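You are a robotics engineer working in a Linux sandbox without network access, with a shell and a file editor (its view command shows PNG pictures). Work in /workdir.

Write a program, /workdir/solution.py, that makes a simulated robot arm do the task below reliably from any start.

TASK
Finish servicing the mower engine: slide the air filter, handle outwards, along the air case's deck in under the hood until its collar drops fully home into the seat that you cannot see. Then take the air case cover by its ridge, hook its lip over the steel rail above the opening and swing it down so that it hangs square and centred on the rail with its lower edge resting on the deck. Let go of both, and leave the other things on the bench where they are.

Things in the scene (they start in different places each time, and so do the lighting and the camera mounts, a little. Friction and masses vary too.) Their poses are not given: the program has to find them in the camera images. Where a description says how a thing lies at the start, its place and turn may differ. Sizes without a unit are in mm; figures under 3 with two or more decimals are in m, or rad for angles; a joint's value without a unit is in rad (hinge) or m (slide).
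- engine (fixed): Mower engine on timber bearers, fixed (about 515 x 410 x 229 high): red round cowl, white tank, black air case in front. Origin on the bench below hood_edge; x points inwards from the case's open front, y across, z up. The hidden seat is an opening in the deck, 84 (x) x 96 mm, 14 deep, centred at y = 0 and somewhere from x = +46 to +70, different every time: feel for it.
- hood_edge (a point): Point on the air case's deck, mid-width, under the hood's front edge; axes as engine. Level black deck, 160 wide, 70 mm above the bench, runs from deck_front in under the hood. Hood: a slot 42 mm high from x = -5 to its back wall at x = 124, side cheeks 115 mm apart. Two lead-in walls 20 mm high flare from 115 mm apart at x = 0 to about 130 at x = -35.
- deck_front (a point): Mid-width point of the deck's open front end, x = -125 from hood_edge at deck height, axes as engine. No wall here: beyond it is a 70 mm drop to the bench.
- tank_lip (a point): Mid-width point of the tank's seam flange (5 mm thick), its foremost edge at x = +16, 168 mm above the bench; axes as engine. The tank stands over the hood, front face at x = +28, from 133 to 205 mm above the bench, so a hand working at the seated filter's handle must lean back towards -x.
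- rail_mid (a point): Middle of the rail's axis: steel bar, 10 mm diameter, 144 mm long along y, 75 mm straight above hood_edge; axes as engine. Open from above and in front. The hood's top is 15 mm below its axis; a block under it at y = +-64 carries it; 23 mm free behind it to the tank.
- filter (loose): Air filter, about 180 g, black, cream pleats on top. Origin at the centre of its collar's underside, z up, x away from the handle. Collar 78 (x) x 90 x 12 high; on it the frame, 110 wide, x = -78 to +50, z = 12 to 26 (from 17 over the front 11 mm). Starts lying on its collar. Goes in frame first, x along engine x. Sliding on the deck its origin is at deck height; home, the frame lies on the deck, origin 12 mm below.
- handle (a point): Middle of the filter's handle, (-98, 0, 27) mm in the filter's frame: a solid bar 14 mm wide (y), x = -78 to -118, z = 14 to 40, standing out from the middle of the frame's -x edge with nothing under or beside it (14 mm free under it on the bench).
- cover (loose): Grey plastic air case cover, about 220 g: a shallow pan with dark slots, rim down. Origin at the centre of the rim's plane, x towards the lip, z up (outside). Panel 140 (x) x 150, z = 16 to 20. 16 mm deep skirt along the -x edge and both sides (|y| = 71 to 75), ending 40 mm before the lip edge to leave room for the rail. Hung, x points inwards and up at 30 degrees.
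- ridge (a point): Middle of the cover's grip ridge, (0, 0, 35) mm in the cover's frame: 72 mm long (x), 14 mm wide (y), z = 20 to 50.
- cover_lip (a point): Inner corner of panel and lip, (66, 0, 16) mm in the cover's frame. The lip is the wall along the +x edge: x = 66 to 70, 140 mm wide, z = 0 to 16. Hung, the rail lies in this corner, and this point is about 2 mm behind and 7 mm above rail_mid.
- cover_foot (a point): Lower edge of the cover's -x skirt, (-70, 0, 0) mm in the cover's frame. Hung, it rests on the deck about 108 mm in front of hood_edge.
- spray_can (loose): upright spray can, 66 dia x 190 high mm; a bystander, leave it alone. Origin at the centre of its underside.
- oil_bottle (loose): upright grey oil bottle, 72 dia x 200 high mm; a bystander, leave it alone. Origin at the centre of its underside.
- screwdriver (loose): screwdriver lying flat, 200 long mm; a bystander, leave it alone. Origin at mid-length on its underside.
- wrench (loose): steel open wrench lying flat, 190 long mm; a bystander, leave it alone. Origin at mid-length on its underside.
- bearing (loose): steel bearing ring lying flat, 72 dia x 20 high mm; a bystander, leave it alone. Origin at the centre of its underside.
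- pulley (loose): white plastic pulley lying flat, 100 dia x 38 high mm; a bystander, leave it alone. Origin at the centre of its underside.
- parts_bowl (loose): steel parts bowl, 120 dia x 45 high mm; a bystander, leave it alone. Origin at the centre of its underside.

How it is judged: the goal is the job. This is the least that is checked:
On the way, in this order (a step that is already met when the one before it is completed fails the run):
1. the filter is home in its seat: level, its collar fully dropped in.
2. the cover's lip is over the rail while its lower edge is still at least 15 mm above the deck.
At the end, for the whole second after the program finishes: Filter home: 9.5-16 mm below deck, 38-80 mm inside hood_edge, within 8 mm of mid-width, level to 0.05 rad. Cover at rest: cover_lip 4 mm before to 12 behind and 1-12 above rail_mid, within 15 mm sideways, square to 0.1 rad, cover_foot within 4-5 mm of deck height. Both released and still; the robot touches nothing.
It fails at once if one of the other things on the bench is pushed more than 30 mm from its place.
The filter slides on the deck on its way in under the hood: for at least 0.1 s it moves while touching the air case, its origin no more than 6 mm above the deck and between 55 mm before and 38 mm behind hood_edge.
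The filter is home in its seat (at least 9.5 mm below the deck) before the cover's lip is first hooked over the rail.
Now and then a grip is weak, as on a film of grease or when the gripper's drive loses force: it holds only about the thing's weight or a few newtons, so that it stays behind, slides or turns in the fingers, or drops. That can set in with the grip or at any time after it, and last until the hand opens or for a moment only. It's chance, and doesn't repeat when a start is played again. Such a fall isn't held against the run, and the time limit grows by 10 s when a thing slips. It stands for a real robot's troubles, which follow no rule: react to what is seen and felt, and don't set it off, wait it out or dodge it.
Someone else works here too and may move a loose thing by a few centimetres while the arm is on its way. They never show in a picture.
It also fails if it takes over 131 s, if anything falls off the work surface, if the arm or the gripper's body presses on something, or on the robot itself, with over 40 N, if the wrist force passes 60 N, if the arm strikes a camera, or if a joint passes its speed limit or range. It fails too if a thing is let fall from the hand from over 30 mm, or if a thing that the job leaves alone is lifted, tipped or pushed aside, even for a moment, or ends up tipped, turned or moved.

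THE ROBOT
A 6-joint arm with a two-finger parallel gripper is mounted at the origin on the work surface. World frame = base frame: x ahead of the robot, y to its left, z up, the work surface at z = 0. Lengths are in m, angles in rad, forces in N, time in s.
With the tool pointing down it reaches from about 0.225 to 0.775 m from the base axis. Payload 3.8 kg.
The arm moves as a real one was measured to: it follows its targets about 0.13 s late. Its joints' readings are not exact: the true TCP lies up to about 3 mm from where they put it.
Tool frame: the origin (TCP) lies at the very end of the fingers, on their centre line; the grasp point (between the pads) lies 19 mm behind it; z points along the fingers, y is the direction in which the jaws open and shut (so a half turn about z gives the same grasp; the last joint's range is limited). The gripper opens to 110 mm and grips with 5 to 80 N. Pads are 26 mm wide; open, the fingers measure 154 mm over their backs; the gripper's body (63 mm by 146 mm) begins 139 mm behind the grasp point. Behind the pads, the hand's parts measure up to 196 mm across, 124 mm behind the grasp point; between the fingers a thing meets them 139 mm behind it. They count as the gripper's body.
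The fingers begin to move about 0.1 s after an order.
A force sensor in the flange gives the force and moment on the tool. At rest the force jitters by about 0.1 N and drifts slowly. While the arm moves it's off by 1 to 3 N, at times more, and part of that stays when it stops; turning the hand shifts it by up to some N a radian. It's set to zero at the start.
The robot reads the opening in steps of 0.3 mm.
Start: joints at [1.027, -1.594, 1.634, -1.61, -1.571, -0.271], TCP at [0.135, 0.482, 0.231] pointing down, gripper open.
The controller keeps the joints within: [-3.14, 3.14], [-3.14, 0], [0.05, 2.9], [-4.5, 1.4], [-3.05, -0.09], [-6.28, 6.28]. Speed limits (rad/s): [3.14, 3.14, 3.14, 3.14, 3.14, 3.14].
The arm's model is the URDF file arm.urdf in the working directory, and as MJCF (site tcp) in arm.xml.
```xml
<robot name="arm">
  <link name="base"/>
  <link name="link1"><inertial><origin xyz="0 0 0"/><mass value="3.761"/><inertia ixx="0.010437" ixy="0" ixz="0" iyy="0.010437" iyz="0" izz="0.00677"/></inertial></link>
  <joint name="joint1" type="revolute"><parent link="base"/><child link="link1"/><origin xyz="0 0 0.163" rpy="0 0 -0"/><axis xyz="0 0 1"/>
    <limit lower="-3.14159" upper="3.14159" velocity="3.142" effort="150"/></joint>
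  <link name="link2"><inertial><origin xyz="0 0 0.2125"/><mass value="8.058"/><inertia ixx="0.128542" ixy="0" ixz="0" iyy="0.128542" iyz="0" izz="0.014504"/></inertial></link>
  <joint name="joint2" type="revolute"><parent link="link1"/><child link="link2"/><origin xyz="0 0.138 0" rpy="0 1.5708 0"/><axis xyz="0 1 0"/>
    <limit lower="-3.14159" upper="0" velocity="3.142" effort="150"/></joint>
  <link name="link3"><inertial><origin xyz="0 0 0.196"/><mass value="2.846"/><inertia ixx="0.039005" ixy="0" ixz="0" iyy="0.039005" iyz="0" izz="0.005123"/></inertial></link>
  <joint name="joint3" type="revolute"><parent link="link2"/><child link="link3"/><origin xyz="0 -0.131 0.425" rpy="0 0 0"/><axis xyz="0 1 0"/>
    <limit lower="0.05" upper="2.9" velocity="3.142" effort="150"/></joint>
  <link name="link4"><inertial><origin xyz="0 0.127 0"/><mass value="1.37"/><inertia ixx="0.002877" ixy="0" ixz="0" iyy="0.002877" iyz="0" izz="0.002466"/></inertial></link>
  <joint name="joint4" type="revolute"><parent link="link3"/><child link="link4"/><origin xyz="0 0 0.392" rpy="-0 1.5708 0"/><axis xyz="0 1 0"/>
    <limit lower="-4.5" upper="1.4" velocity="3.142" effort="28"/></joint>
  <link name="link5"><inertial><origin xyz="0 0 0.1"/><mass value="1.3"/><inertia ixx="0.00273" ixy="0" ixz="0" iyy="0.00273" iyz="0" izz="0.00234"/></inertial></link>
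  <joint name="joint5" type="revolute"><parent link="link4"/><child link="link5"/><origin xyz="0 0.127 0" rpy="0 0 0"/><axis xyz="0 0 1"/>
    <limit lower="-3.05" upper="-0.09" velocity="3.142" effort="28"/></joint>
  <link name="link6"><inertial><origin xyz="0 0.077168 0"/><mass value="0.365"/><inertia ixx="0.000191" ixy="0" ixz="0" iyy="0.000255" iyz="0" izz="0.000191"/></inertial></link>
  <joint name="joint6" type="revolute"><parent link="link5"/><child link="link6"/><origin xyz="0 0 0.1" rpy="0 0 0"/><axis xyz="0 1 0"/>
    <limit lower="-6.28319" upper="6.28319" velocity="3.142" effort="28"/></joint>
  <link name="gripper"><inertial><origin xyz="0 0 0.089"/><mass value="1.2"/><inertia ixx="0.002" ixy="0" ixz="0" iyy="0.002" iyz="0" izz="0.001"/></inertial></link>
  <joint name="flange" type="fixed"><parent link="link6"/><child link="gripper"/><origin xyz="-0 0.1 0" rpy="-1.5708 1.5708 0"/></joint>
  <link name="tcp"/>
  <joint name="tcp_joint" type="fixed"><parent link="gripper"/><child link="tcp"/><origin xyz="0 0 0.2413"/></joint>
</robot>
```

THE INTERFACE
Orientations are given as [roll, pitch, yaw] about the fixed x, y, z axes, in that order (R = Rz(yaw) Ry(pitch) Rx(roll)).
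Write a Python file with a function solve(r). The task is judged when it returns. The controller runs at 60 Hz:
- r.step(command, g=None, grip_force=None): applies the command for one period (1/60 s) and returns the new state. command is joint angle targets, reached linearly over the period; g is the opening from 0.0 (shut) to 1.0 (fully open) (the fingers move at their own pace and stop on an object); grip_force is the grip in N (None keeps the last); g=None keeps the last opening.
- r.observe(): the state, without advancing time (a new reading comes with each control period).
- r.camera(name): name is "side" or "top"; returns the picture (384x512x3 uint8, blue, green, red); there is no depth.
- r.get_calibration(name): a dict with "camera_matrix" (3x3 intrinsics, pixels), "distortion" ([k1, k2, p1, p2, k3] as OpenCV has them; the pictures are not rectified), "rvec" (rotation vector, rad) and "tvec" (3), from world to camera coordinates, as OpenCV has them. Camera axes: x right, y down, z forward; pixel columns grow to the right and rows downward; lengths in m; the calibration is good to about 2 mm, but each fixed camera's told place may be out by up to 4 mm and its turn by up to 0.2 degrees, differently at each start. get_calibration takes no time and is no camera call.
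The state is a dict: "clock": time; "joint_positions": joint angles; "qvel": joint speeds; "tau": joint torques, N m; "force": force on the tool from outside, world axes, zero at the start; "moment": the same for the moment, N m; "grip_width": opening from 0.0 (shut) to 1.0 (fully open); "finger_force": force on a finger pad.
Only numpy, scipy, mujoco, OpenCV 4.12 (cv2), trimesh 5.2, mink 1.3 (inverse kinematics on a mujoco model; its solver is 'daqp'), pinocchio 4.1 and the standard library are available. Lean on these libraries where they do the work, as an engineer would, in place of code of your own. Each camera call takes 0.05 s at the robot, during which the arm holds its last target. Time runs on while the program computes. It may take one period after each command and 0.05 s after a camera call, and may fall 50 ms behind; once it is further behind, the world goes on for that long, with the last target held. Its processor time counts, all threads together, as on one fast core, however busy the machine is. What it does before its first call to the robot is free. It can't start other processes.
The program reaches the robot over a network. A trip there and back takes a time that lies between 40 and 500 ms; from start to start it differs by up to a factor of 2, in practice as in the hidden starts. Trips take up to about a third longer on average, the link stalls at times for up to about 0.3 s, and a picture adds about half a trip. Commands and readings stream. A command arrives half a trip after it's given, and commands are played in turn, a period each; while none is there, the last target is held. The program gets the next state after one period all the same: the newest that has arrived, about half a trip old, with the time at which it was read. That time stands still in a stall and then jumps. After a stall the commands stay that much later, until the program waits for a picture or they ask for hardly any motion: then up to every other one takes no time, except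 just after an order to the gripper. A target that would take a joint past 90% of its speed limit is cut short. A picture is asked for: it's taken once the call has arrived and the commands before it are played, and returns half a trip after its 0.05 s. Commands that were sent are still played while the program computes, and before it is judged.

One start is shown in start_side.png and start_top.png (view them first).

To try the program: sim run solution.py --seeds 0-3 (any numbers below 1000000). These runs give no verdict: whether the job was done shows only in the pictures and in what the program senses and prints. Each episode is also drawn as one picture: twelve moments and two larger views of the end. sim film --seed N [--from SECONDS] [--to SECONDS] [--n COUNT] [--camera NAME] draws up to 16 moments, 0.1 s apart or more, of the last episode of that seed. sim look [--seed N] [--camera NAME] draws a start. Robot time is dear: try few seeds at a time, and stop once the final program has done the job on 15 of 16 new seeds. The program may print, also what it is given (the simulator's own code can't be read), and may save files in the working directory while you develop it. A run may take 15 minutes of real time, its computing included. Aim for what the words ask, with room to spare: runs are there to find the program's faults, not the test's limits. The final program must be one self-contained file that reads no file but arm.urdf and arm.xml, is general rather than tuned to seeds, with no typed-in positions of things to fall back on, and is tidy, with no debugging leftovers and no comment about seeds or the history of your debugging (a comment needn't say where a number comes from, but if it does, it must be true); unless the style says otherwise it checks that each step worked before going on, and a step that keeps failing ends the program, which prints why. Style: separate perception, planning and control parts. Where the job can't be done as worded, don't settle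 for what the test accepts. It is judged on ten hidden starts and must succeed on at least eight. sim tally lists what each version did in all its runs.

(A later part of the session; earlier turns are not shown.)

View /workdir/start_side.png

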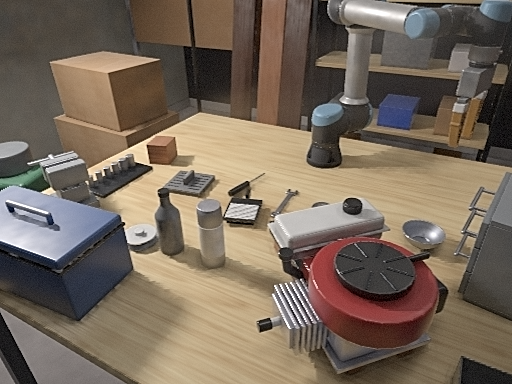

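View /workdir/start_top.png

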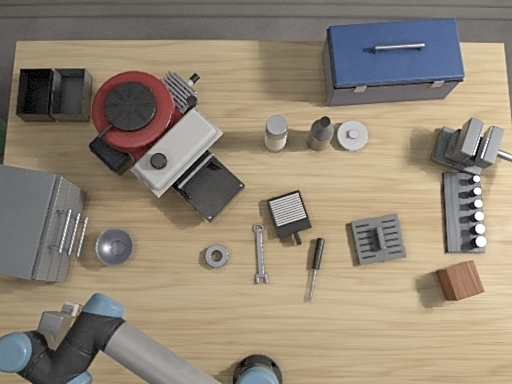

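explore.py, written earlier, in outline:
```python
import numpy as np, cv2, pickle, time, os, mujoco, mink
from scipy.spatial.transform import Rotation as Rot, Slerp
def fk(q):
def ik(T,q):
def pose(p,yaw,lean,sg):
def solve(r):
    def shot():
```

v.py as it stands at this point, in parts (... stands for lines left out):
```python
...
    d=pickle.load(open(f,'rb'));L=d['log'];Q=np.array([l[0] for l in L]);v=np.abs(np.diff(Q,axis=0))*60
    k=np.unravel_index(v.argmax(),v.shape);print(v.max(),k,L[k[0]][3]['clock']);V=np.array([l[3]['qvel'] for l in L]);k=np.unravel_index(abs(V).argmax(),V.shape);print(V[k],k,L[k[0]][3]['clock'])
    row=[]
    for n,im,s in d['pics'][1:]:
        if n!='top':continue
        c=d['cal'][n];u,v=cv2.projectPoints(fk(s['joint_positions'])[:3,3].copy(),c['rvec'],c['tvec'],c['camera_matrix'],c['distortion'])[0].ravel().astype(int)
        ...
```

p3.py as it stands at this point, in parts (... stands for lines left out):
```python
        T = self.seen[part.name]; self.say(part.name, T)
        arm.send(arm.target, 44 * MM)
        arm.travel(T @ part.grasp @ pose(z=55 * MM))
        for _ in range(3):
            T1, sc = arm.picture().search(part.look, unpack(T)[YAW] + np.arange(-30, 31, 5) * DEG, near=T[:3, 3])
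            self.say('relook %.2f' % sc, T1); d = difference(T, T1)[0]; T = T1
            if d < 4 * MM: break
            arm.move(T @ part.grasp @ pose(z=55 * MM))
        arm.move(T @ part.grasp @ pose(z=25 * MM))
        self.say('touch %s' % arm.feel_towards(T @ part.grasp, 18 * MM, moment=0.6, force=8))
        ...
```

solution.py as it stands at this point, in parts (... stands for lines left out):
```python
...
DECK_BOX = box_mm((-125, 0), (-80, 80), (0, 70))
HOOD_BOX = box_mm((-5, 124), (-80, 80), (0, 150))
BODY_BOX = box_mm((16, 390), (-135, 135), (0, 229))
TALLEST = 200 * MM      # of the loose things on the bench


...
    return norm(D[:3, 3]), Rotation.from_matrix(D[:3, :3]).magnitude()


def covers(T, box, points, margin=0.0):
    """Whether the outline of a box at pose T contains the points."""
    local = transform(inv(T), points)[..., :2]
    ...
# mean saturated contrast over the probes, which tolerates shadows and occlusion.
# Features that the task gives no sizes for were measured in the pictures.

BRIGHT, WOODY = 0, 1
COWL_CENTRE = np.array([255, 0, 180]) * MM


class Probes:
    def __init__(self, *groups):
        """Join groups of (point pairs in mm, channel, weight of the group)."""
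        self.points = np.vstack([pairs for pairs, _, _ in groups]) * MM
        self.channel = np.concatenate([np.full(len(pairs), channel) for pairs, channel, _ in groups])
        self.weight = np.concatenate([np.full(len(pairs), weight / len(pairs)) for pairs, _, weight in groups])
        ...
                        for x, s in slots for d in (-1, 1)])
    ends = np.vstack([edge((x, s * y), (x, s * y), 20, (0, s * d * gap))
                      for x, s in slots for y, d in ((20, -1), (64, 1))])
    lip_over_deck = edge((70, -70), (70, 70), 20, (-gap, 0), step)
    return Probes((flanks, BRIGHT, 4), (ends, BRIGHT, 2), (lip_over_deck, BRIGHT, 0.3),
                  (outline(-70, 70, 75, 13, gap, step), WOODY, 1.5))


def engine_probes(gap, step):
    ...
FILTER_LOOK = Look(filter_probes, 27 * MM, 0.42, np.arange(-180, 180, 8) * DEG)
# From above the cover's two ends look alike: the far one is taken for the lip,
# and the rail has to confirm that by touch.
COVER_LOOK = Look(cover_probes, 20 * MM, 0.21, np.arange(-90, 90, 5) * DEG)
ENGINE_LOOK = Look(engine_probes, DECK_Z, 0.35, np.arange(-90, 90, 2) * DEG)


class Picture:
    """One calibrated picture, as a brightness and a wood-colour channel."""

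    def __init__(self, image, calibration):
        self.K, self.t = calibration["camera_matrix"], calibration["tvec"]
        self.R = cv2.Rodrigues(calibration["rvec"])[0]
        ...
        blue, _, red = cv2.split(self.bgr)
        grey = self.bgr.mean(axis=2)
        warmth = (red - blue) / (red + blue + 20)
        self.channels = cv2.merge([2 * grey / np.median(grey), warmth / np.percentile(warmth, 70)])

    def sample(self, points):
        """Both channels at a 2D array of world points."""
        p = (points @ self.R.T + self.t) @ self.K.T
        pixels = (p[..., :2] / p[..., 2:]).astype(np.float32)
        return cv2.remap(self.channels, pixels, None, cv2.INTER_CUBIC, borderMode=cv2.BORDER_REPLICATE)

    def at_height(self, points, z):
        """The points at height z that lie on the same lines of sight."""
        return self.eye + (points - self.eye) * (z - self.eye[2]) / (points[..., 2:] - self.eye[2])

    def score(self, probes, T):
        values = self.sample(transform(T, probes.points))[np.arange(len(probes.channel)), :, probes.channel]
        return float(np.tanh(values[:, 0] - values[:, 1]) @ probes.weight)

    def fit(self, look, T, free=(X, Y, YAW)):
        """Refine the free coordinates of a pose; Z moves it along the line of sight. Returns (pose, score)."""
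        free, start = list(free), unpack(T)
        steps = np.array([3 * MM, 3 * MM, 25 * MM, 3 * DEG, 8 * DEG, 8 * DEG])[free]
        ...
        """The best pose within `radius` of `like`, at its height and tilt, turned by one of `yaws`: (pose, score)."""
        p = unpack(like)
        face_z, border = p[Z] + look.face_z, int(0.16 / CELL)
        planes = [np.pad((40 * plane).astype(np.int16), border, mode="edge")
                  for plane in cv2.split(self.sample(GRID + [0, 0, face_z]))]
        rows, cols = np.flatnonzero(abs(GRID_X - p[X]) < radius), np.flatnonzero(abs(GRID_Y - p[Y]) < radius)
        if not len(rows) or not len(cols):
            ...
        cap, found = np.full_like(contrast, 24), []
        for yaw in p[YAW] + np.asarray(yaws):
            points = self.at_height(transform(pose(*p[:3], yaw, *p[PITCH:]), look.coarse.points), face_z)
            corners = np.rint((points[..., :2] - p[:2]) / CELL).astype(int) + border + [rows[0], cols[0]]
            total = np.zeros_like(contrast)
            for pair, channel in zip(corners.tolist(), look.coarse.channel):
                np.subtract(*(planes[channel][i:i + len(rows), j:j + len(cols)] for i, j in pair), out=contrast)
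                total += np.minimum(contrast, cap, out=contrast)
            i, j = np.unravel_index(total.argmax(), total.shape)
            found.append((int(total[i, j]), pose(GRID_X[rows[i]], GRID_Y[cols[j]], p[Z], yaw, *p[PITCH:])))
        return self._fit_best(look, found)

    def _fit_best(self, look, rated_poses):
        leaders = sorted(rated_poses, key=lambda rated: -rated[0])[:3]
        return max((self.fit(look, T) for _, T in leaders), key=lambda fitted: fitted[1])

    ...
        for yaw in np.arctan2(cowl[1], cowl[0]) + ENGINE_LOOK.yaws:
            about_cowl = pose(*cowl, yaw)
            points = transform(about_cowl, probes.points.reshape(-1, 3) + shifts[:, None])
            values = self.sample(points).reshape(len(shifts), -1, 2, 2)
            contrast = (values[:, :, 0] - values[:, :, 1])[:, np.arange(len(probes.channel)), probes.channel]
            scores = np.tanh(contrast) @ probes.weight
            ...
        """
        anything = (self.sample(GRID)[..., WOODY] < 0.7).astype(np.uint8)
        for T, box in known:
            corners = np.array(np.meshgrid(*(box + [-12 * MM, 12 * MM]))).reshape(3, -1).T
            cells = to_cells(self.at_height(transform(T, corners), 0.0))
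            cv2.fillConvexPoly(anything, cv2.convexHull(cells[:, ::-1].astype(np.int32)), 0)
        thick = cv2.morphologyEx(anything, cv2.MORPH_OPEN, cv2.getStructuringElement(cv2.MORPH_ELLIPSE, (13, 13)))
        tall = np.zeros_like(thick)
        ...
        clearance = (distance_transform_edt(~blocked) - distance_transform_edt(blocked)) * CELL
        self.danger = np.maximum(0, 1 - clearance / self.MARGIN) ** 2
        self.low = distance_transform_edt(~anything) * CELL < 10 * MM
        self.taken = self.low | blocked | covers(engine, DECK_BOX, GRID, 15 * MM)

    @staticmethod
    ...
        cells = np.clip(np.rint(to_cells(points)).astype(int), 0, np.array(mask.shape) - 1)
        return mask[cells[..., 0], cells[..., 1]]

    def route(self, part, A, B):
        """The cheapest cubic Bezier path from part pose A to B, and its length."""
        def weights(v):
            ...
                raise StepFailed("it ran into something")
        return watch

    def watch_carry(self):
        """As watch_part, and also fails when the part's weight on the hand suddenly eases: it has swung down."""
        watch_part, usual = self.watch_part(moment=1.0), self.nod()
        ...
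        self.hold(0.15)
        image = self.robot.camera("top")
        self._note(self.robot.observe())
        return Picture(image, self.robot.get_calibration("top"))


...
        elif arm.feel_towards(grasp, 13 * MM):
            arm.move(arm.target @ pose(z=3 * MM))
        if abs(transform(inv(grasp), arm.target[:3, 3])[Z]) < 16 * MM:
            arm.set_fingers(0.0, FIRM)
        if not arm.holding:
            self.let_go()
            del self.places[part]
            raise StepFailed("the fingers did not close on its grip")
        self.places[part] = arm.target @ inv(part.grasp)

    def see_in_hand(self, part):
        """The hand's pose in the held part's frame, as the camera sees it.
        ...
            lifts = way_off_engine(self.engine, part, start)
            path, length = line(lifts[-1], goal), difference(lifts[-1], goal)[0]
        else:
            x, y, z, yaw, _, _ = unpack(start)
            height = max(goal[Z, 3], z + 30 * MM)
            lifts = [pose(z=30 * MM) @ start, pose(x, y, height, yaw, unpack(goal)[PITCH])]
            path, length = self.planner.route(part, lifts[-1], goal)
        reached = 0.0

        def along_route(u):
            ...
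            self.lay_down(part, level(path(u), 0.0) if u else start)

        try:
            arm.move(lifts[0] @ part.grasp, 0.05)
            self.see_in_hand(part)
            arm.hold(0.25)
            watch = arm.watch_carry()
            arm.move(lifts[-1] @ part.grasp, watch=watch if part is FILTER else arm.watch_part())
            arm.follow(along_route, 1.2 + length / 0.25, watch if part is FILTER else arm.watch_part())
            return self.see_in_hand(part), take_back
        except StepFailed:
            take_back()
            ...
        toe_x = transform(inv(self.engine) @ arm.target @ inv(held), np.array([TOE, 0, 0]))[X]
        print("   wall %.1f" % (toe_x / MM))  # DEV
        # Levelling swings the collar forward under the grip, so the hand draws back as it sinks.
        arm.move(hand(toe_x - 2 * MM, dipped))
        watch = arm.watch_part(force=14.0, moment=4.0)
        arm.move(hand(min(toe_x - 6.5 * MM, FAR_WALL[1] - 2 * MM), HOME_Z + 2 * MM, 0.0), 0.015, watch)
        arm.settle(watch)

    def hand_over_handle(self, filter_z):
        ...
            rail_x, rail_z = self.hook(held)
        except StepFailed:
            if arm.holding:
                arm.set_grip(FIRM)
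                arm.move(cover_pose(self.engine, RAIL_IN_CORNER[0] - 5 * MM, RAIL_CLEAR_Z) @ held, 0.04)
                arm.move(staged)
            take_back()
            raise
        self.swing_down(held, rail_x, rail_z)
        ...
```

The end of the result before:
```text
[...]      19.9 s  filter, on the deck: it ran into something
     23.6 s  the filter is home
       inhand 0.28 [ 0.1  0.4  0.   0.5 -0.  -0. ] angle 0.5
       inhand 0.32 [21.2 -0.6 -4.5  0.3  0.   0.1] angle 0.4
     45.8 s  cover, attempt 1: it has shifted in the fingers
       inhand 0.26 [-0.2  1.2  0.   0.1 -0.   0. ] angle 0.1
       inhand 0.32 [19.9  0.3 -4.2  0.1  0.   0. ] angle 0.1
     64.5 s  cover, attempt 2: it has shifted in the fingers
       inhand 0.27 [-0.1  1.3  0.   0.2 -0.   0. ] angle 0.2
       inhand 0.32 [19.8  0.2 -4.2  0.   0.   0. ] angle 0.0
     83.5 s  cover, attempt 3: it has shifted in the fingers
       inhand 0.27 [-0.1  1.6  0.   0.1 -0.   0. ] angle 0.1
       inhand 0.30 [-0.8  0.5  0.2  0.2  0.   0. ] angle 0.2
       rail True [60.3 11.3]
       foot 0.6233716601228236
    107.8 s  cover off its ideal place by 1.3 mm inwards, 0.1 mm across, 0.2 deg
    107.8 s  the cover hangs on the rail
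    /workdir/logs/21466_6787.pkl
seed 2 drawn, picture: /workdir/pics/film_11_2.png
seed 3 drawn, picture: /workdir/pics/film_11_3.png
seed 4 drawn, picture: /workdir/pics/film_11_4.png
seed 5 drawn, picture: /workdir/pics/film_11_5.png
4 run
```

```bash
cd /workdir; python pl.py logs/21474_6784.pkl 14 27 a.png; python pl.py logs/21417_6785.pkl 8 20 b.png; sed -i "s/for n,im,s in d\['pics'\]\[1:\]/for n,im,s in d['pics'][1:11]/" v.py; python v.py logs/21417_6785.pkl logs/21474_6784.pkl
```

View /workdir/a.png

View /workdir/b.png

View /workdir/m.png

```text
1.2304660511856813 (np.int64(117), np.int64(0)) 2.7417
-1.2221718063631055 (np.int64(140), np.int64(0)) 3.125
1.2486661657935039 (np.int64(123), np.int64(0)) 3.0417
-1.2406367580723976 (np.int64(154), np.int64(0)) 3.55
```

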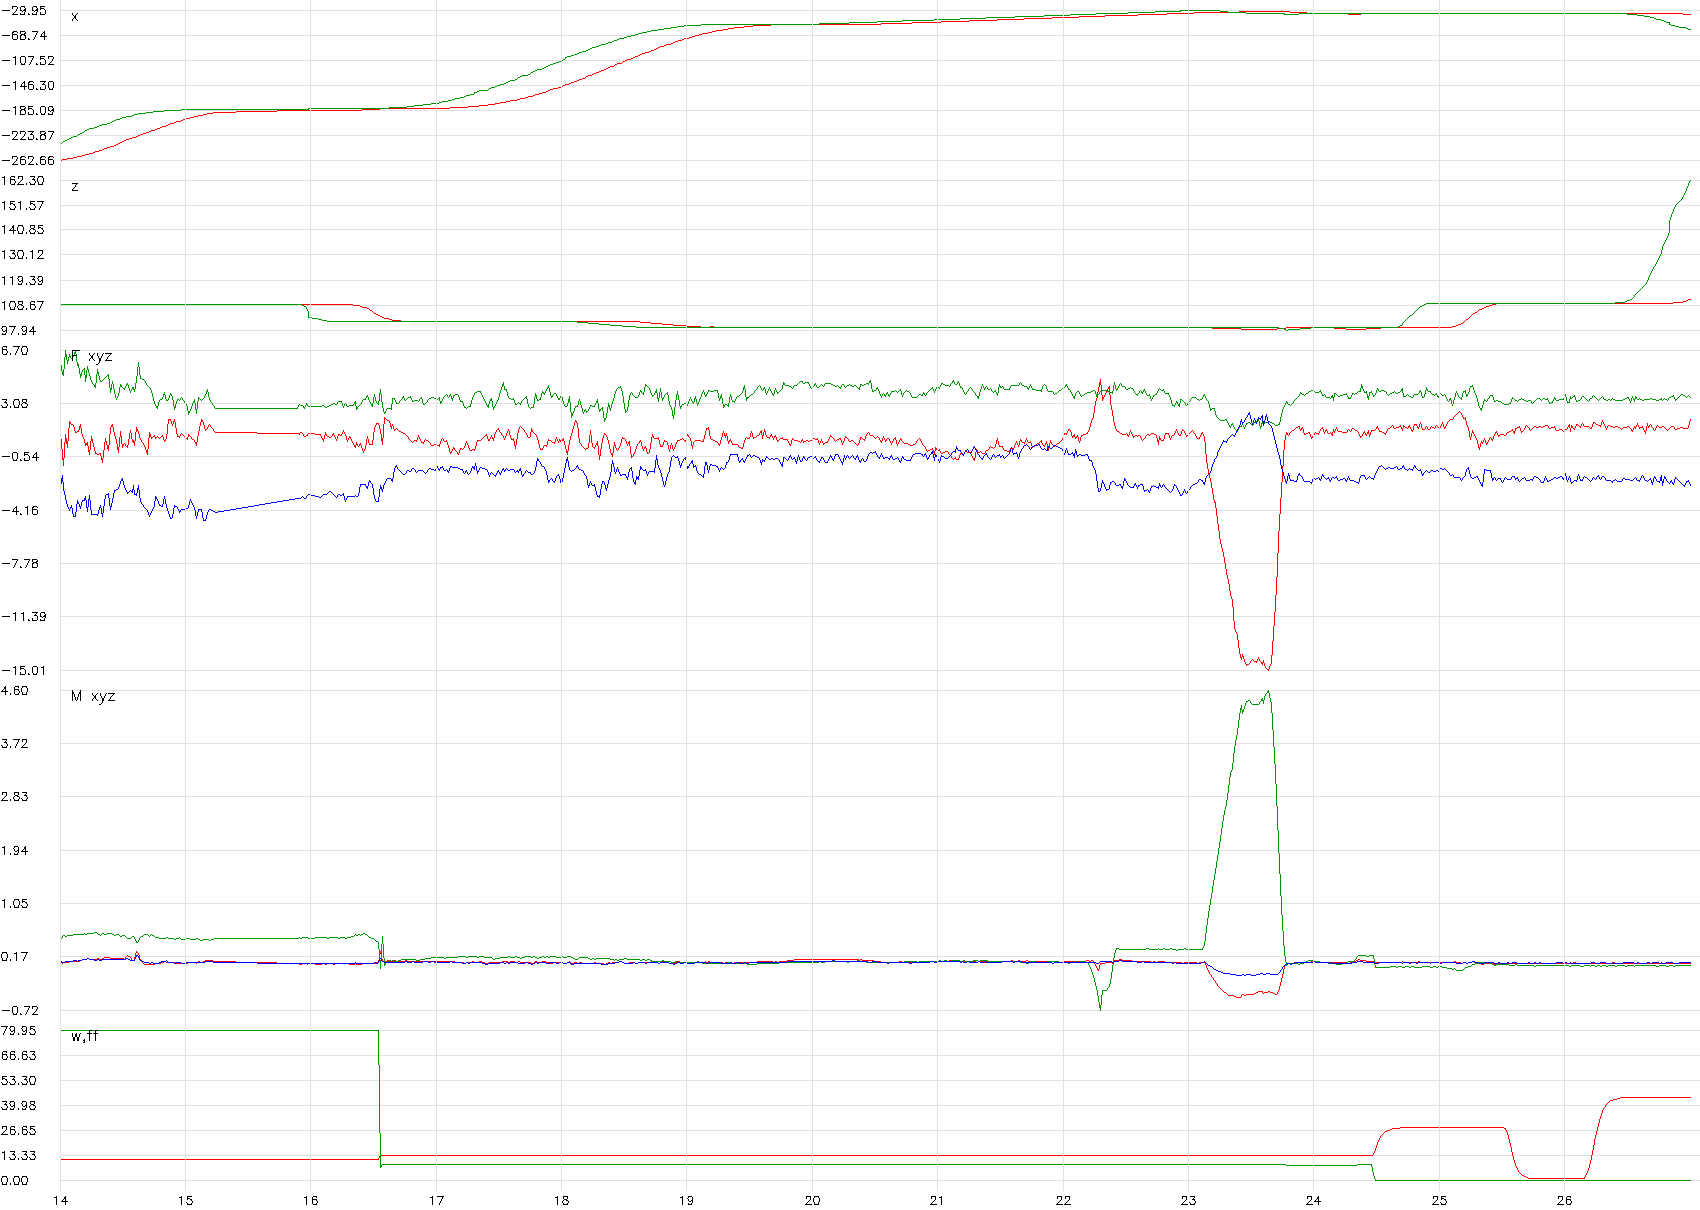

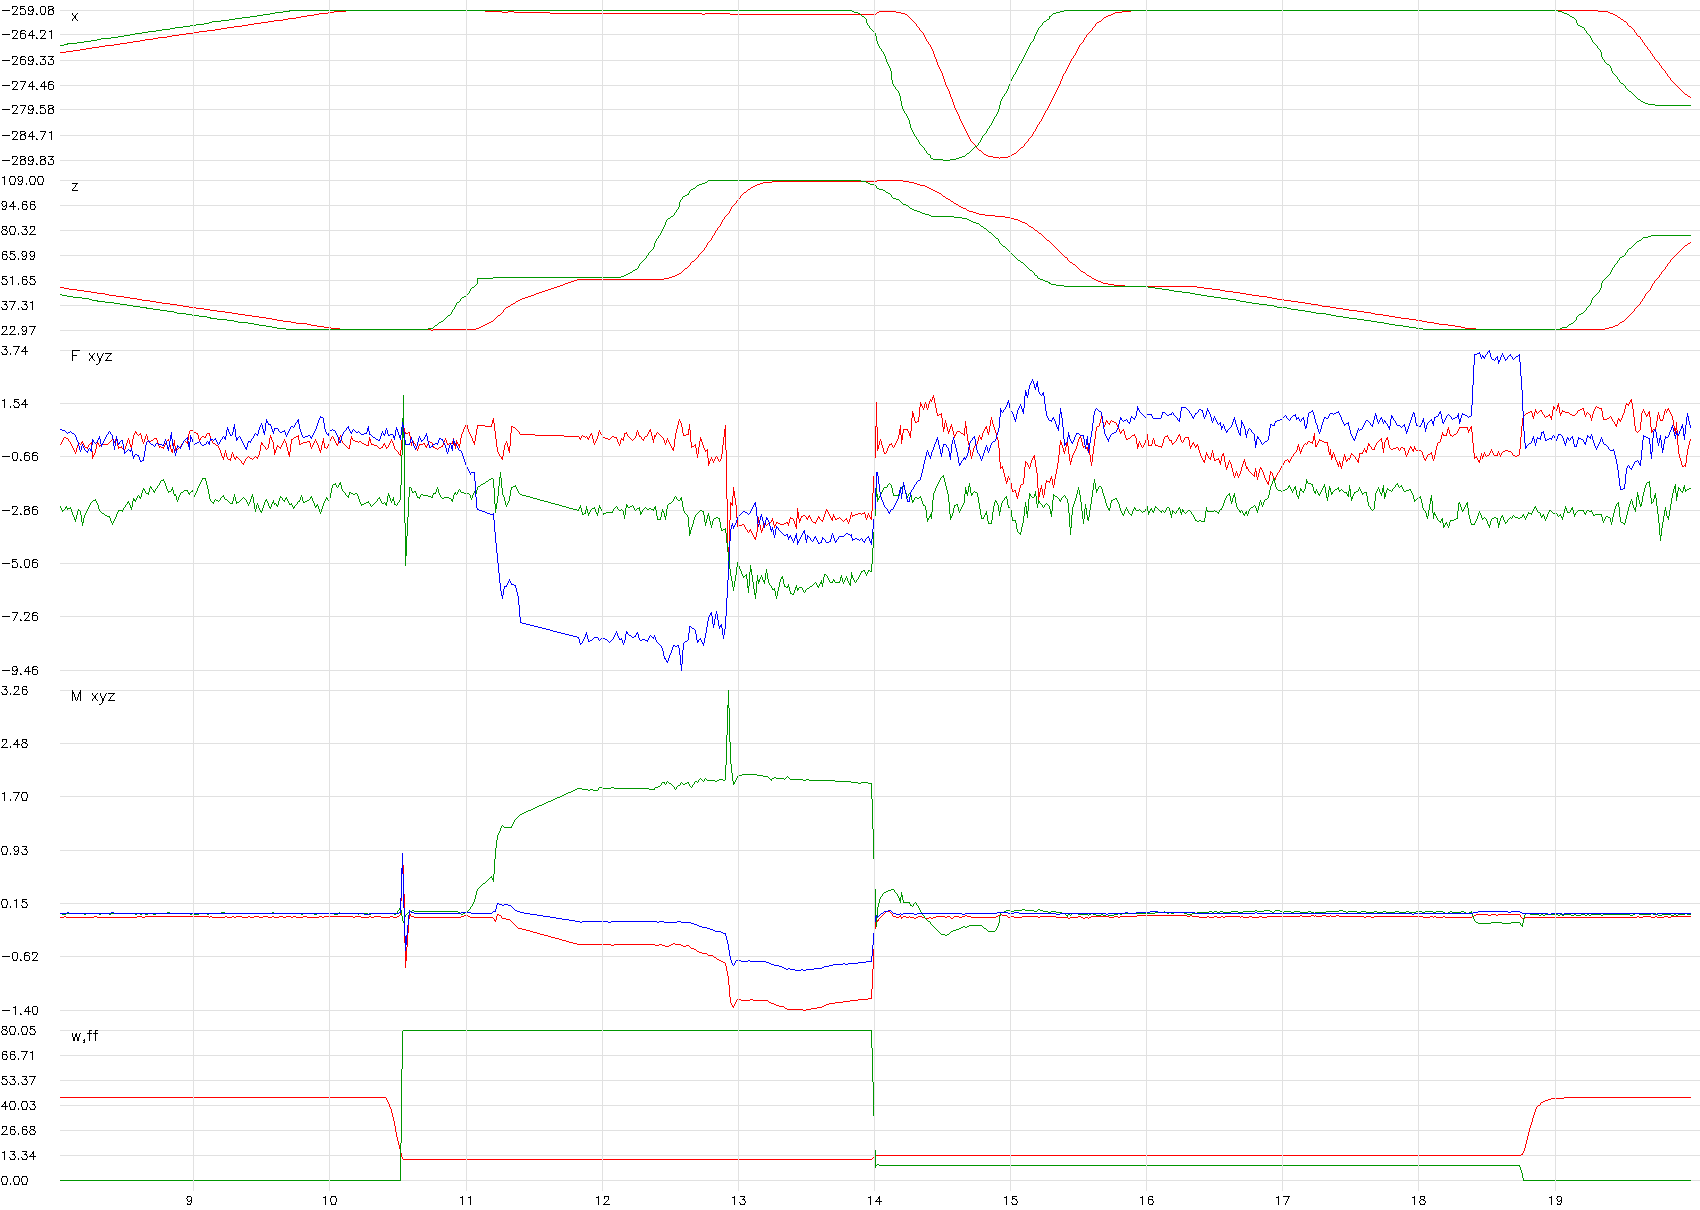

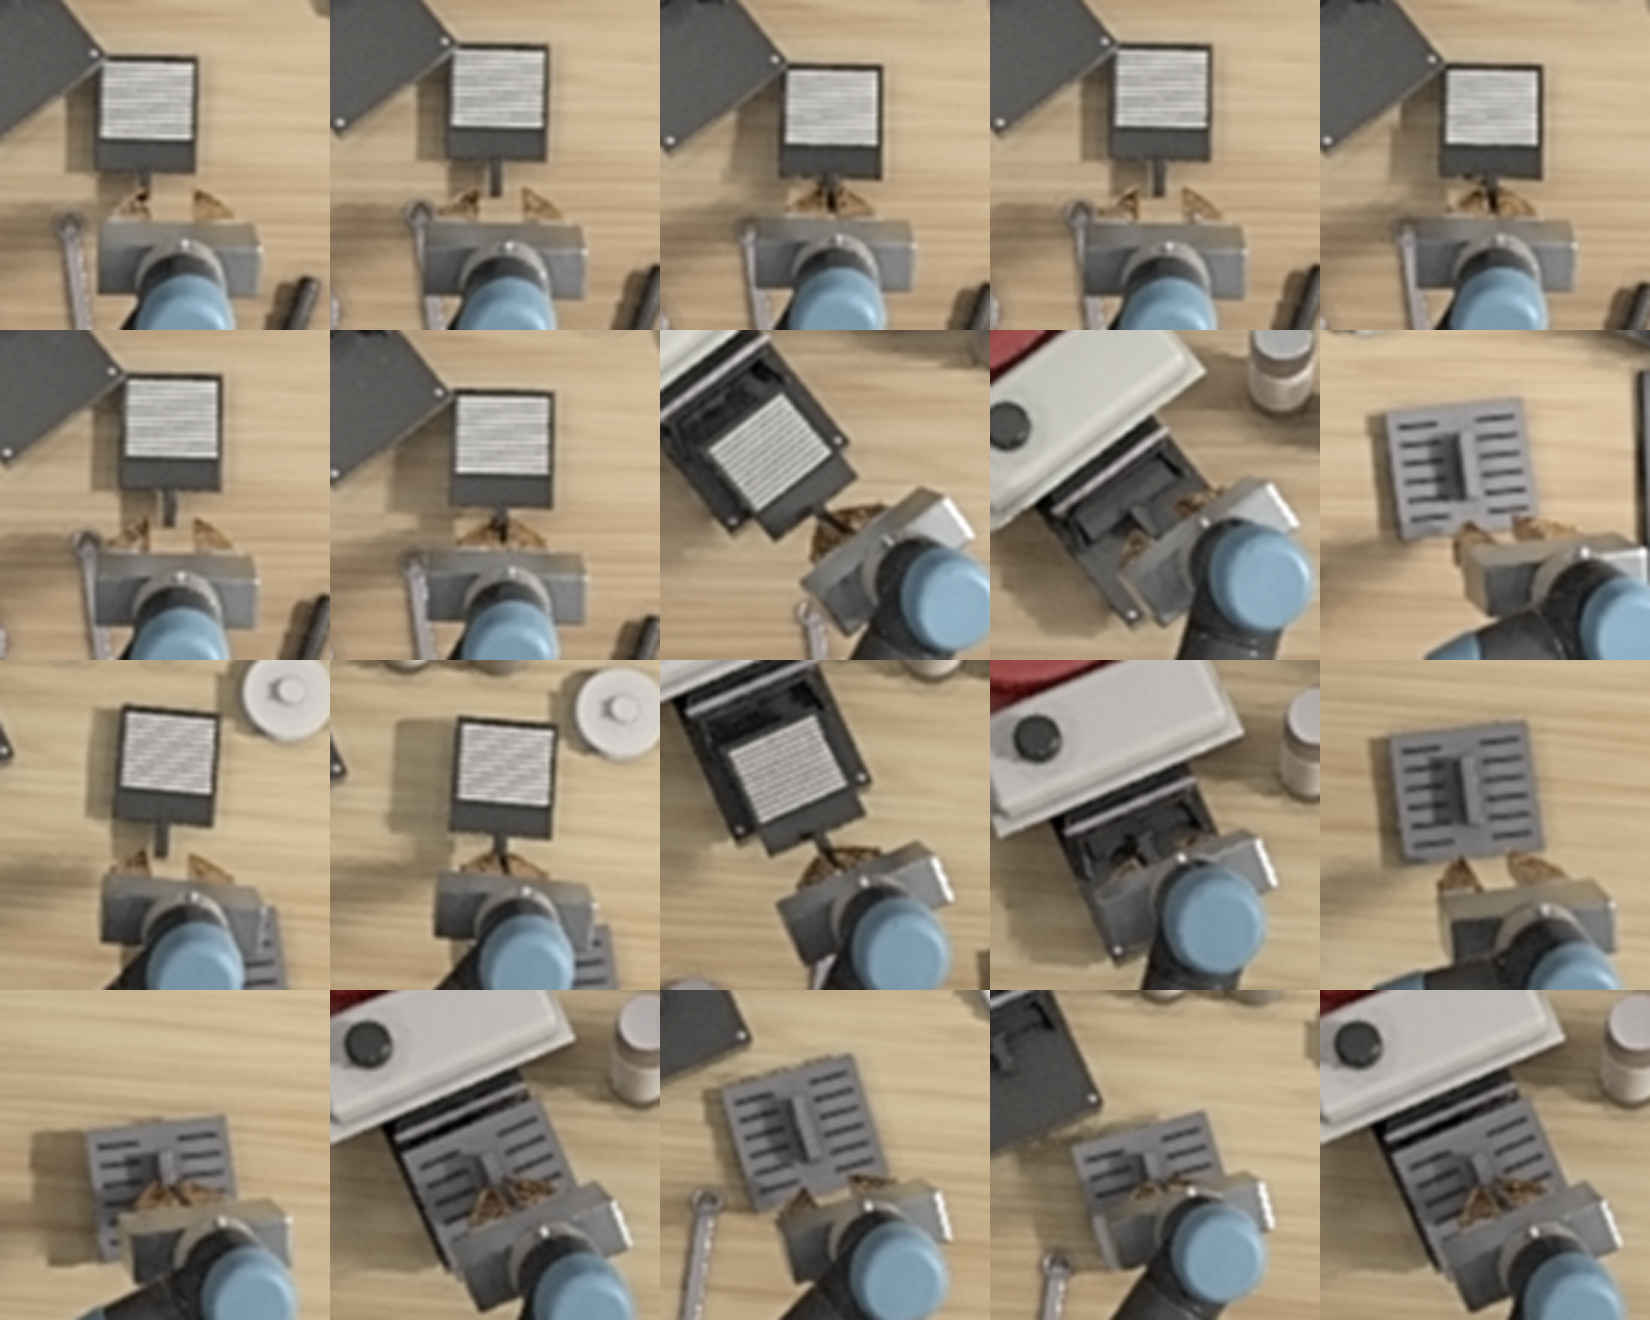

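```bash
cd /workdir; cat > ed.py <<'E'
def edit(*pairs):
    s=open('solution.py').read()
    for a,b in pairs:
        assert s.count(a)==1,(s.count(a),a)
        s=s.replace(a,b)
    open('solution.py','w').write(s)
    open('dev.py','w').write(s+open('rec.py').read())
E
python - <<'E'
from ed import edit
edit(
("BRIGHT, WOODY = 0, 1\n","BRIGHT, WOODY, IN_VIEW = range(3)\n"),
("TALLEST = 200","""HAND_BOXES = (box_mm((-15, 15), (-45, 45), (0, 140)), box_mm((-34, 34), (-78, 78), (140, 240)),
              box_mm((-45, 45), (-45, 45), (240, 400)))     # fingers, body, wrist
TALLEST = 200"""),
("def covers(T","""def corners(T, box):
    return transform(T, np.array(np.meshgrid(*box)).reshape(3, -1).T)


def covers(T"""),
('''    def __init__(self, *groups):
        """Join groups of (point pairs in mm, channel, weight of the group)."""
''','''    def __init__(self, *groups, gain=1.0):
        """Join groups of (point pairs in mm, channel, weight of the group); `gain` scales the contrasts."""
        self.gain = gain
'''),
("""    lip_over_deck = edge((70, -70), (70, 70), 20, (-gap, 0), step)
    return Probes((flanks, BRIGHT, 4), (ends, BRIGHT, 2), (lip_over_deck, BRIGHT, 0.3),
                  (outline(-70, 70, 75, 13, gap, step), WOODY, 1.5))
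""","""    lip_over_deck = edge((70, -70), (70, 70), 20, (-gap, 0), step)
    return Probes((flanks, BRIGHT, 4), (ends, BRIGHT, 4), (lip_over_deck, BRIGHT, 0.3),
                  (outline(-70, 70, 75, 13, gap, step), WOODY, 1.5), gain=2.0)
"""),
("COVER_LOOK = Look(cover_probes, 20 * MM, 0.21,","COVER_LOOK = Look(cover_probes, 20 * MM, 0.35,"),
('''as a brightness and a wood-colour channel."""

    def __init__(self, image, calibration):''','''as channels for brightness, wood colour and what the hand leaves in view."""

    def __init__(self, image, calibration, hand):'''),
('''        self.channels = cv2.merge([2 * grey / np.median(grey), warmth / np.percentile(warmth, 70)])

    def sample(self, points):
        """Both channels at a 2D array of world points."""
        p = (points @ self.R.T + self.t) @ self.K.T
        pixels = (p[..., :2] / p[..., 2:]).astype(np.float32)
        return cv2.remap(self.channels, pixels, None, cv2.INTER_CUBIC, borderMode=cv2.BORDER_REPLICATE)
''','''        in_view = np.ones_like(grey)
        for box in HAND_BOXES:
            cv2.fillConvexPoly(in_view, cv2.convexHull(self.project(corners(hand, box)).astype(np.int32)), 0)
        self.channels = cv2.merge([2 * grey / np.median(grey), warmth / np.percentile(warmth, 70),
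                                   cv2.GaussianBlur(in_view, None, 1.0)])

    def project(self, points):
        p = (points @ self.R.T + self.t) @ self.K.T
        return (p[..., :2] / p[..., 2:]).astype(np.float32)

    def sample(self, points):
        """The channels at a 2D array of world points."""
        return cv2.remap(self.channels, self.project(points), None, cv2.INTER_CUBIC, borderMode=cv2.BORDER_REPLICATE)
'''),
('''        values = self.sample(transform(T, probes.points))[np.arange(len(probes.channel)), :, probes.channel]
        return float(np.tanh(values[:, 0] - values[:, 1]) @ probes.weight)
''','''        values = self.sample(transform(T, probes.points))
        contrast = (values[:, 0] - values[:, 1])[np.arange(len(values)), probes.channel]
        weight = probes.weight * values[..., IN_VIEW].min(axis=1)
        return float(np.tanh(probes.gain * contrast) @ weight / max(weight.sum(), 0.4))
'''),
("np.pad((40 * plane).astype","np.pad((40 * look.coarse.gain * plane).astype"),
("self.sample(GRID + [0, 0, face_z]))]","self.sample(GRID + [0, 0, face_z]))[:IN_VIEW]]"),
("            corners = np.rint((points","            starts = np.rint((points"),
("zip(corners.tolist()","zip(starts.tolist()"),
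('''            i, j = np.unravel_index(total.argmax(), total.shape)
            found.append((int(total[i, j]), pose(GRID_X[rows[i]], GRID_Y[cols[j]], p[Z], yaw, *p[PITCH:])))
''','''            for _ in range(3):
                i, j = np.unravel_index(total.argmax(), total.shape)
                found.append((int(total[i, j]), pose(GRID_X[rows[i]], GRID_Y[cols[j]], p[Z], yaw, *p[PITCH:])))
                total[max(0, i - 3):i + 4, max(0, j - 3):j + 4] = np.iinfo(np.int16).min
'''),
("key=lambda rated: -rated[0])[:3]","key=lambda rated: -rated[0])[:4]"),
("reshape(len(shifts), -1, 2, 2)","reshape(len(shifts), -1, 2, 3)"),
('''            corners = np.array(np.meshgrid(*(box + [-12 * MM, 12 * MM]))).reshape(3, -1).T
            cells = to_cells(self.at_height(transform(T, corners), 0.0))
''','''            cells = to_cells(self.at_height(corners(T, box + [-12 * MM, 12 * MM]), 0.0))
'''),
('self.robot.get_calibration("top"))','self.robot.get_calibration("top"), self.target)'),
('''        self.taken = self.low''','''        self.overhung = np.any([covers(engine, box, GRID, 12 * MM) for box in (DECK_BOX, HOOD_BOX, BODY_BOX)], axis=0)
        self.taken = self.low'''),
('''    def route(self, part, A, B):''','''    def way_up(self, part, T):
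        """Part poses that raise a part a little off the bench, first moving it out from under the engine's edges."""
        shifts = np.array([(r * np.cos(a), r * np.sin(a), 0) for r in np.arange(0, 31, 5) * MM
                           for a in np.arange(0, 360, 30) * DEG])
        points = transform(T, self._footprint(part, 15)) + shifts[:, None]
        cost = (norm(shifts, axis=1) + self._under(self.overhung, points).sum(axis=1)
                + 0.01 * self._under(self.low, points).sum(axis=1))
        shift = shifts[cost.argmin()] if self._under(self.overhung, points[0]).any() else np.zeros(3)
        heights = (9 * MM, 30 * MM) if shift.any() else (30 * MM,)
        return [pose(*shift[:2], z) @ T for z in heights]

    def route(self, part, A, B):'''),
('''            x, y, z, yaw, _, _ = unpack(start)
            height = max(goal[Z, 3], z + 30 * MM)
            lifts = [pose(z=30 * MM) @ start, pose(x, y, height, yaw, unpack(goal)[PITCH])]
            path, length = self.planner.route(part, lifts[-1], goal)
''','''            lifts = self.planner.way_up(part, start)
            raised = level(lifts[-1], max(goal[Z, 3], lifts[-1][Z, 3])) @ pose(pitch=unpack(goal)[PITCH])
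            path, length = self.planner.route(part, raised, goal)
            start = pose(*(lifts[-1] - start)[:2, 3]) @ start
'''),
('''            arm.move(lifts[0] @ part.grasp, 0.05)
            self.see_in_hand(part)
            arm.hold(0.25)
            watch = arm.watch_carry()
            arm.move(lifts[-1] @ part.grasp, watch=watch if part is FILTER else arm.watch_part())
            arm.follow(along_route, 1.2 + length / 0.25, watch if part is FILTER else arm.watch_part())
''','''            watch = arm.watch_part()
            for T in lifts:
                arm.move(T @ part.grasp, 0.05, watch)
            if part is FILTER:
                self.see_in_hand(part)
                arm.hold(0.25)
                watch = arm.watch_overhung_part()
            arm.move(path(0.0) @ part.grasp, watch=watch)
            arm.follow(along_route, 1.2 + length / 0.25, watch)
'''),
("def watch_carry","def watch_overhung_part"),
('''            arm.set_fingers(0.0, FIRM)
''','''            arm.set_fingers(0.0, EASY)
'''),
('''        self.places[part] = arm.target @ inv(part.grasp)
''','''        arm.set_grip(FIRM)
        arm.hold(0.2)
        self.places[part] = arm.target @ inv(part.grasp)
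'''),
('''        arm.move(hand(toe_x - 2 * MM, dipped))
''','''        arm.move(hand(toe_x - 2 * MM, dipped))
        arm.hold(0.3)
        arm.settle()
'''),
)
E
cat > t3.py <<'E'
from solution import *
import pickle,glob,sys,time
from explore import fk
np.set_printoptions(precision=2,suppress=True,linewidth=200)
for f in sys.argv[1:]:
    d=pickle.load(open(f,'rb'));print(f)
    for k,(n,im,s) in enumerate(d['pics']):
        H=fk(s['joint_positions'])@Arm.HAND_TO_TCP;P=Picture(im,d['cal']['top'],H)
        if k==0:
            E=P.find_engine();T,sc=P.search(COVER_LOOK,pose(.5,0),COVER_LOOK.yaws,9);c=d['cal']['top']
            u=P.project(T[:3,3]);i2=im.copy();cv2.circle(i2,tuple(u.astype(int)),38,tuple(np.median(im,(0,1))),-1)
            print(' start %.2f false %.2f'%(sc,Picture(i2,c,H).search(COVER_LOOK,pose(.5,0),COVER_LOOK.yaws,9)[1]));continue
        lean=round(unpack(H)[PITCH]/DEG)
        if lean in(20,32) and s['grip_width']<.2: X_=H@inv(COVER.grasp);kind='hand'
        elif lean==20: X_=H@inv(COVER.hover);kind='hover'
        elif lean>40: X_=cover_pose(E,*RAIL_IN_CORNER,HUNG_PITCH);kind='hung'
        else: continue
        t=time.time();T,sc=P.search(COVER_LOOK,X_,[0.],.03);t=time.time()-t;T0,s0=P.fit(COVER_LOOK,X_)
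        T6,s6=P.fit(COVER_LOOK,T0,(X,Y,YAW,PITCH))
        print(' ',kind,lean,'found',unpack(inv(X_)@T)[[0,1,3]]*[1e3,1e3,57],'scores',np.array([P.fit(COVER_LOOK,T0@pose(dx))[1] for dx in(-.02,0,.02)]),'pitch %.1f gain %.3f t %.2f'%(unpack(inv(X_)@T6)[PITCH]/DEG,s6-s0,t))
E
python t3.py logs/*.pkl
```

```text
logs/20908_4885.pkl
 start 0.75 false 0.29
  hover 20 found [-15.02  -0.44   0.43] scores [0.29 0.23 0.19] pitch 17.5 gain 0.039 t 0.07
  hung 49 found [ 1.11  0.26 -0.08] scores [0.62 0.71 0.57] pitch -1.8 gain 0.001 t 0.07
logs/20909_4884.pkl
 start 0.70 false 0.20
  hover 20 found [-16.42  -0.81   0.11] scores [0.44 0.36 0.26] pitch 0.3 gain -0.000 t 0.06
  hung 49 found [ 0.72 -1.12 -0.05] scores [0.72 0.79 0.63] pitch -1.4 gain 0.002 t 0.07
logs/21417_6785.pkl
 start 0.75 false 0.23
  hover 20 found [-0.06 -0.08  0.04] scores [0.69 0.75 0.63] pitch -1.1 gain 0.000 t 0.06
  hand 20 found [ 0.19 -3.39  0.35] scores [0.58 0.69 0.53] pitch -1.0 gain 0.001 t 0.06
  hand 32 found [-1.51 -3.31  0.26] scores [0.49 0.77 0.59] pitch 11.8 gain -0.000 t 0.08
  hung 50 found [ 1.   -0.5  -0.07] scores [0.74 0.81 0.65] pitch -1.5 gain 0.002 t 0.07
logs/21418_6786.pkl
 start 0.74 false 0.20
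  hover 20 found [-0.18 -0.52 -0.1 ] scores [0.72 0.78 0.66] pitch -1.6 gain 0.001 t 0.07
  hand 20 found [ 0.1  -2.57  0.35] scores [0.27 0.63 0.44] pitch -1.2 gain 0.000 t 0.10
  hover 20 found [-0.17 -1.8   0.12] scores [0.71 0.77 0.64] pitch -1.0 gain 0.000 t 0.07
  hand 20 found [ 0.07 -1.46  0.15] scores [0.27 0.63 0.46] pitch -1.6 gain 0.000 t 0.07
  hover 20 found [-0.2  -1.71 -0.  ] scores [0.72 0.77 0.65] pitch -1.8 gain -0.001 t 0.07
  hand 20 found [ 0.11 -2.48  0.33] scores [0.26 0.63 0.45] pitch -3.1 gain -0.000 t 0.08
  hover 20 found [-0.12 -1.98  0.23] scores [0.72 0.77 0.66] pitch -1.9 gain 0.000 t 0.07
  hand 20 found [ 0.25 -1.32  0.06] scores [0.28 0.65 0.45] pitch -2.6 gain -0.000 t 0.07
logs/21466_6787.pkl
 start 0.72 false 0.19
  hover 20 found [-0.04 -0.45  0.04] scores [0.61 0.71 0.6 ] pitch -1.3 gain 0.002 t 0.06
  hand 20 found [0.15 0.77 0.1 ] scores [0.53 0.69 0.43] pitch 0.5 gain 0.000 t 0.07
  hand 32 found [0.93 0.3  0.06] scores [0.5  0.72 0.59] pitch 1.1 gain 0.001 t 0.08
  hover 20 found [1.2  1.01 0.04] scores [0.68 0.76 0.62] pitch -0.4 gain -0.000 t 0.09
  hand 20 found [-0.03  0.63  0.36] scores [0.35 0.66 0.46] pitch 2.5 gain -0.000 t 0.11
  hand 32 found [-0.43  0.12  0.01] scores [0.49 0.73 0.59] pitch 1.2 gain 0.001 t 0.11
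  hover 20 found [0.05 0.96 0.34] scores [0.69 0.76 0.61] pitch 0.2 gain 0.000 t 0.09
  hand 20 found [-0.05  1.07 -0.06] scores [0.37 0.71 0.48] pitch 1.7 gain 0.000 t 0.12
  hand 32 found [-0.58  0.02  0.1 ] scores [0.5  0.73 0.61] pitch 1.5 gain 0.001 t 0.08
  hover 20 found [-0.02  0.79  0.11] scores [0.7  0.77 0.61] pitch 0.0 gain 0.000 t 0.07
  hand 20 found [-0.07  1.15 -0.02] scores [0.38 0.71 0.48] pitch -0.6 gain -0.001 t 0.07
  hand 32 found [-0.7   0.04  0.07] scores [0.49 0.72 0.6 ] pitch 1.8 gain 0.002 t 0.07
  hung 51 found [ 1.25 -0.21  0.17] scores [0.59 0.65 0.53] pitch -0.9 gain -0.000 t 0.08
logs/21474_6784.pkl
 start 0.65 false 0.24
  hover 20 found [0.05 0.1  0.08] scores [0.62 0.67 0.56] pitch 1.2 gain -0.000 t 0.07
  hand 20 found [-0.12  0.56  0.24] scores [0.43 0.64 0.45] pitch -6.9 gain 0.003 t 0.07
  hand 32 found [-0.13 -0.49 -0.02] scores [0.43 0.75 0.62] pitch 12.2 gain 0.007 t 0.09
  hover 20 found [-0.08  0.13 -0.06] scores [0.69 0.73 0.62] pitch -2.7 gain 0.002 t 0.15
  hand 20 found [0.   0.11 0.02] scores [0.28 0.62 0.45] pitch -5.0 gain -0.001 t 0.08
  hand 32 found [-0.07 -0.47  0.1 ] scores [0.43 0.75 0.62] pitch 11.3 gain 0.005 t 0.09
  hover 20 found [-0.07  0.19 -0.03] scores [0.69 0.73 0.63] pitch -2.2 gain 0.002 t 0.07
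  hand 20 found [ 0.11  0.44 -0.12] scores [0.28 0.61 0.45] pitch -2.7 gain 0.000 t 0.07
  hand 32 found [ 0.05 -0.46  0.03] scores [0.43 0.76 0.63] pitch 12.3 gain 0.006 t 0.09
  hover 20 found [-0.14  0.14 -0.13] scores [0.69 0.73 0.62] pitch -2.9 gain 0.002 t 0.07
  hand 20 found [ 0.05  0.36 -0.18] scores [0.27 0.61 0.44] pitch -0.8 gain 0.001 t 0.07
  hand 32 found [-0.08 -0.34  0.06] scores [0.44 0.76 0.61] pitch 9.6 gain 0.005 t 0.09
```

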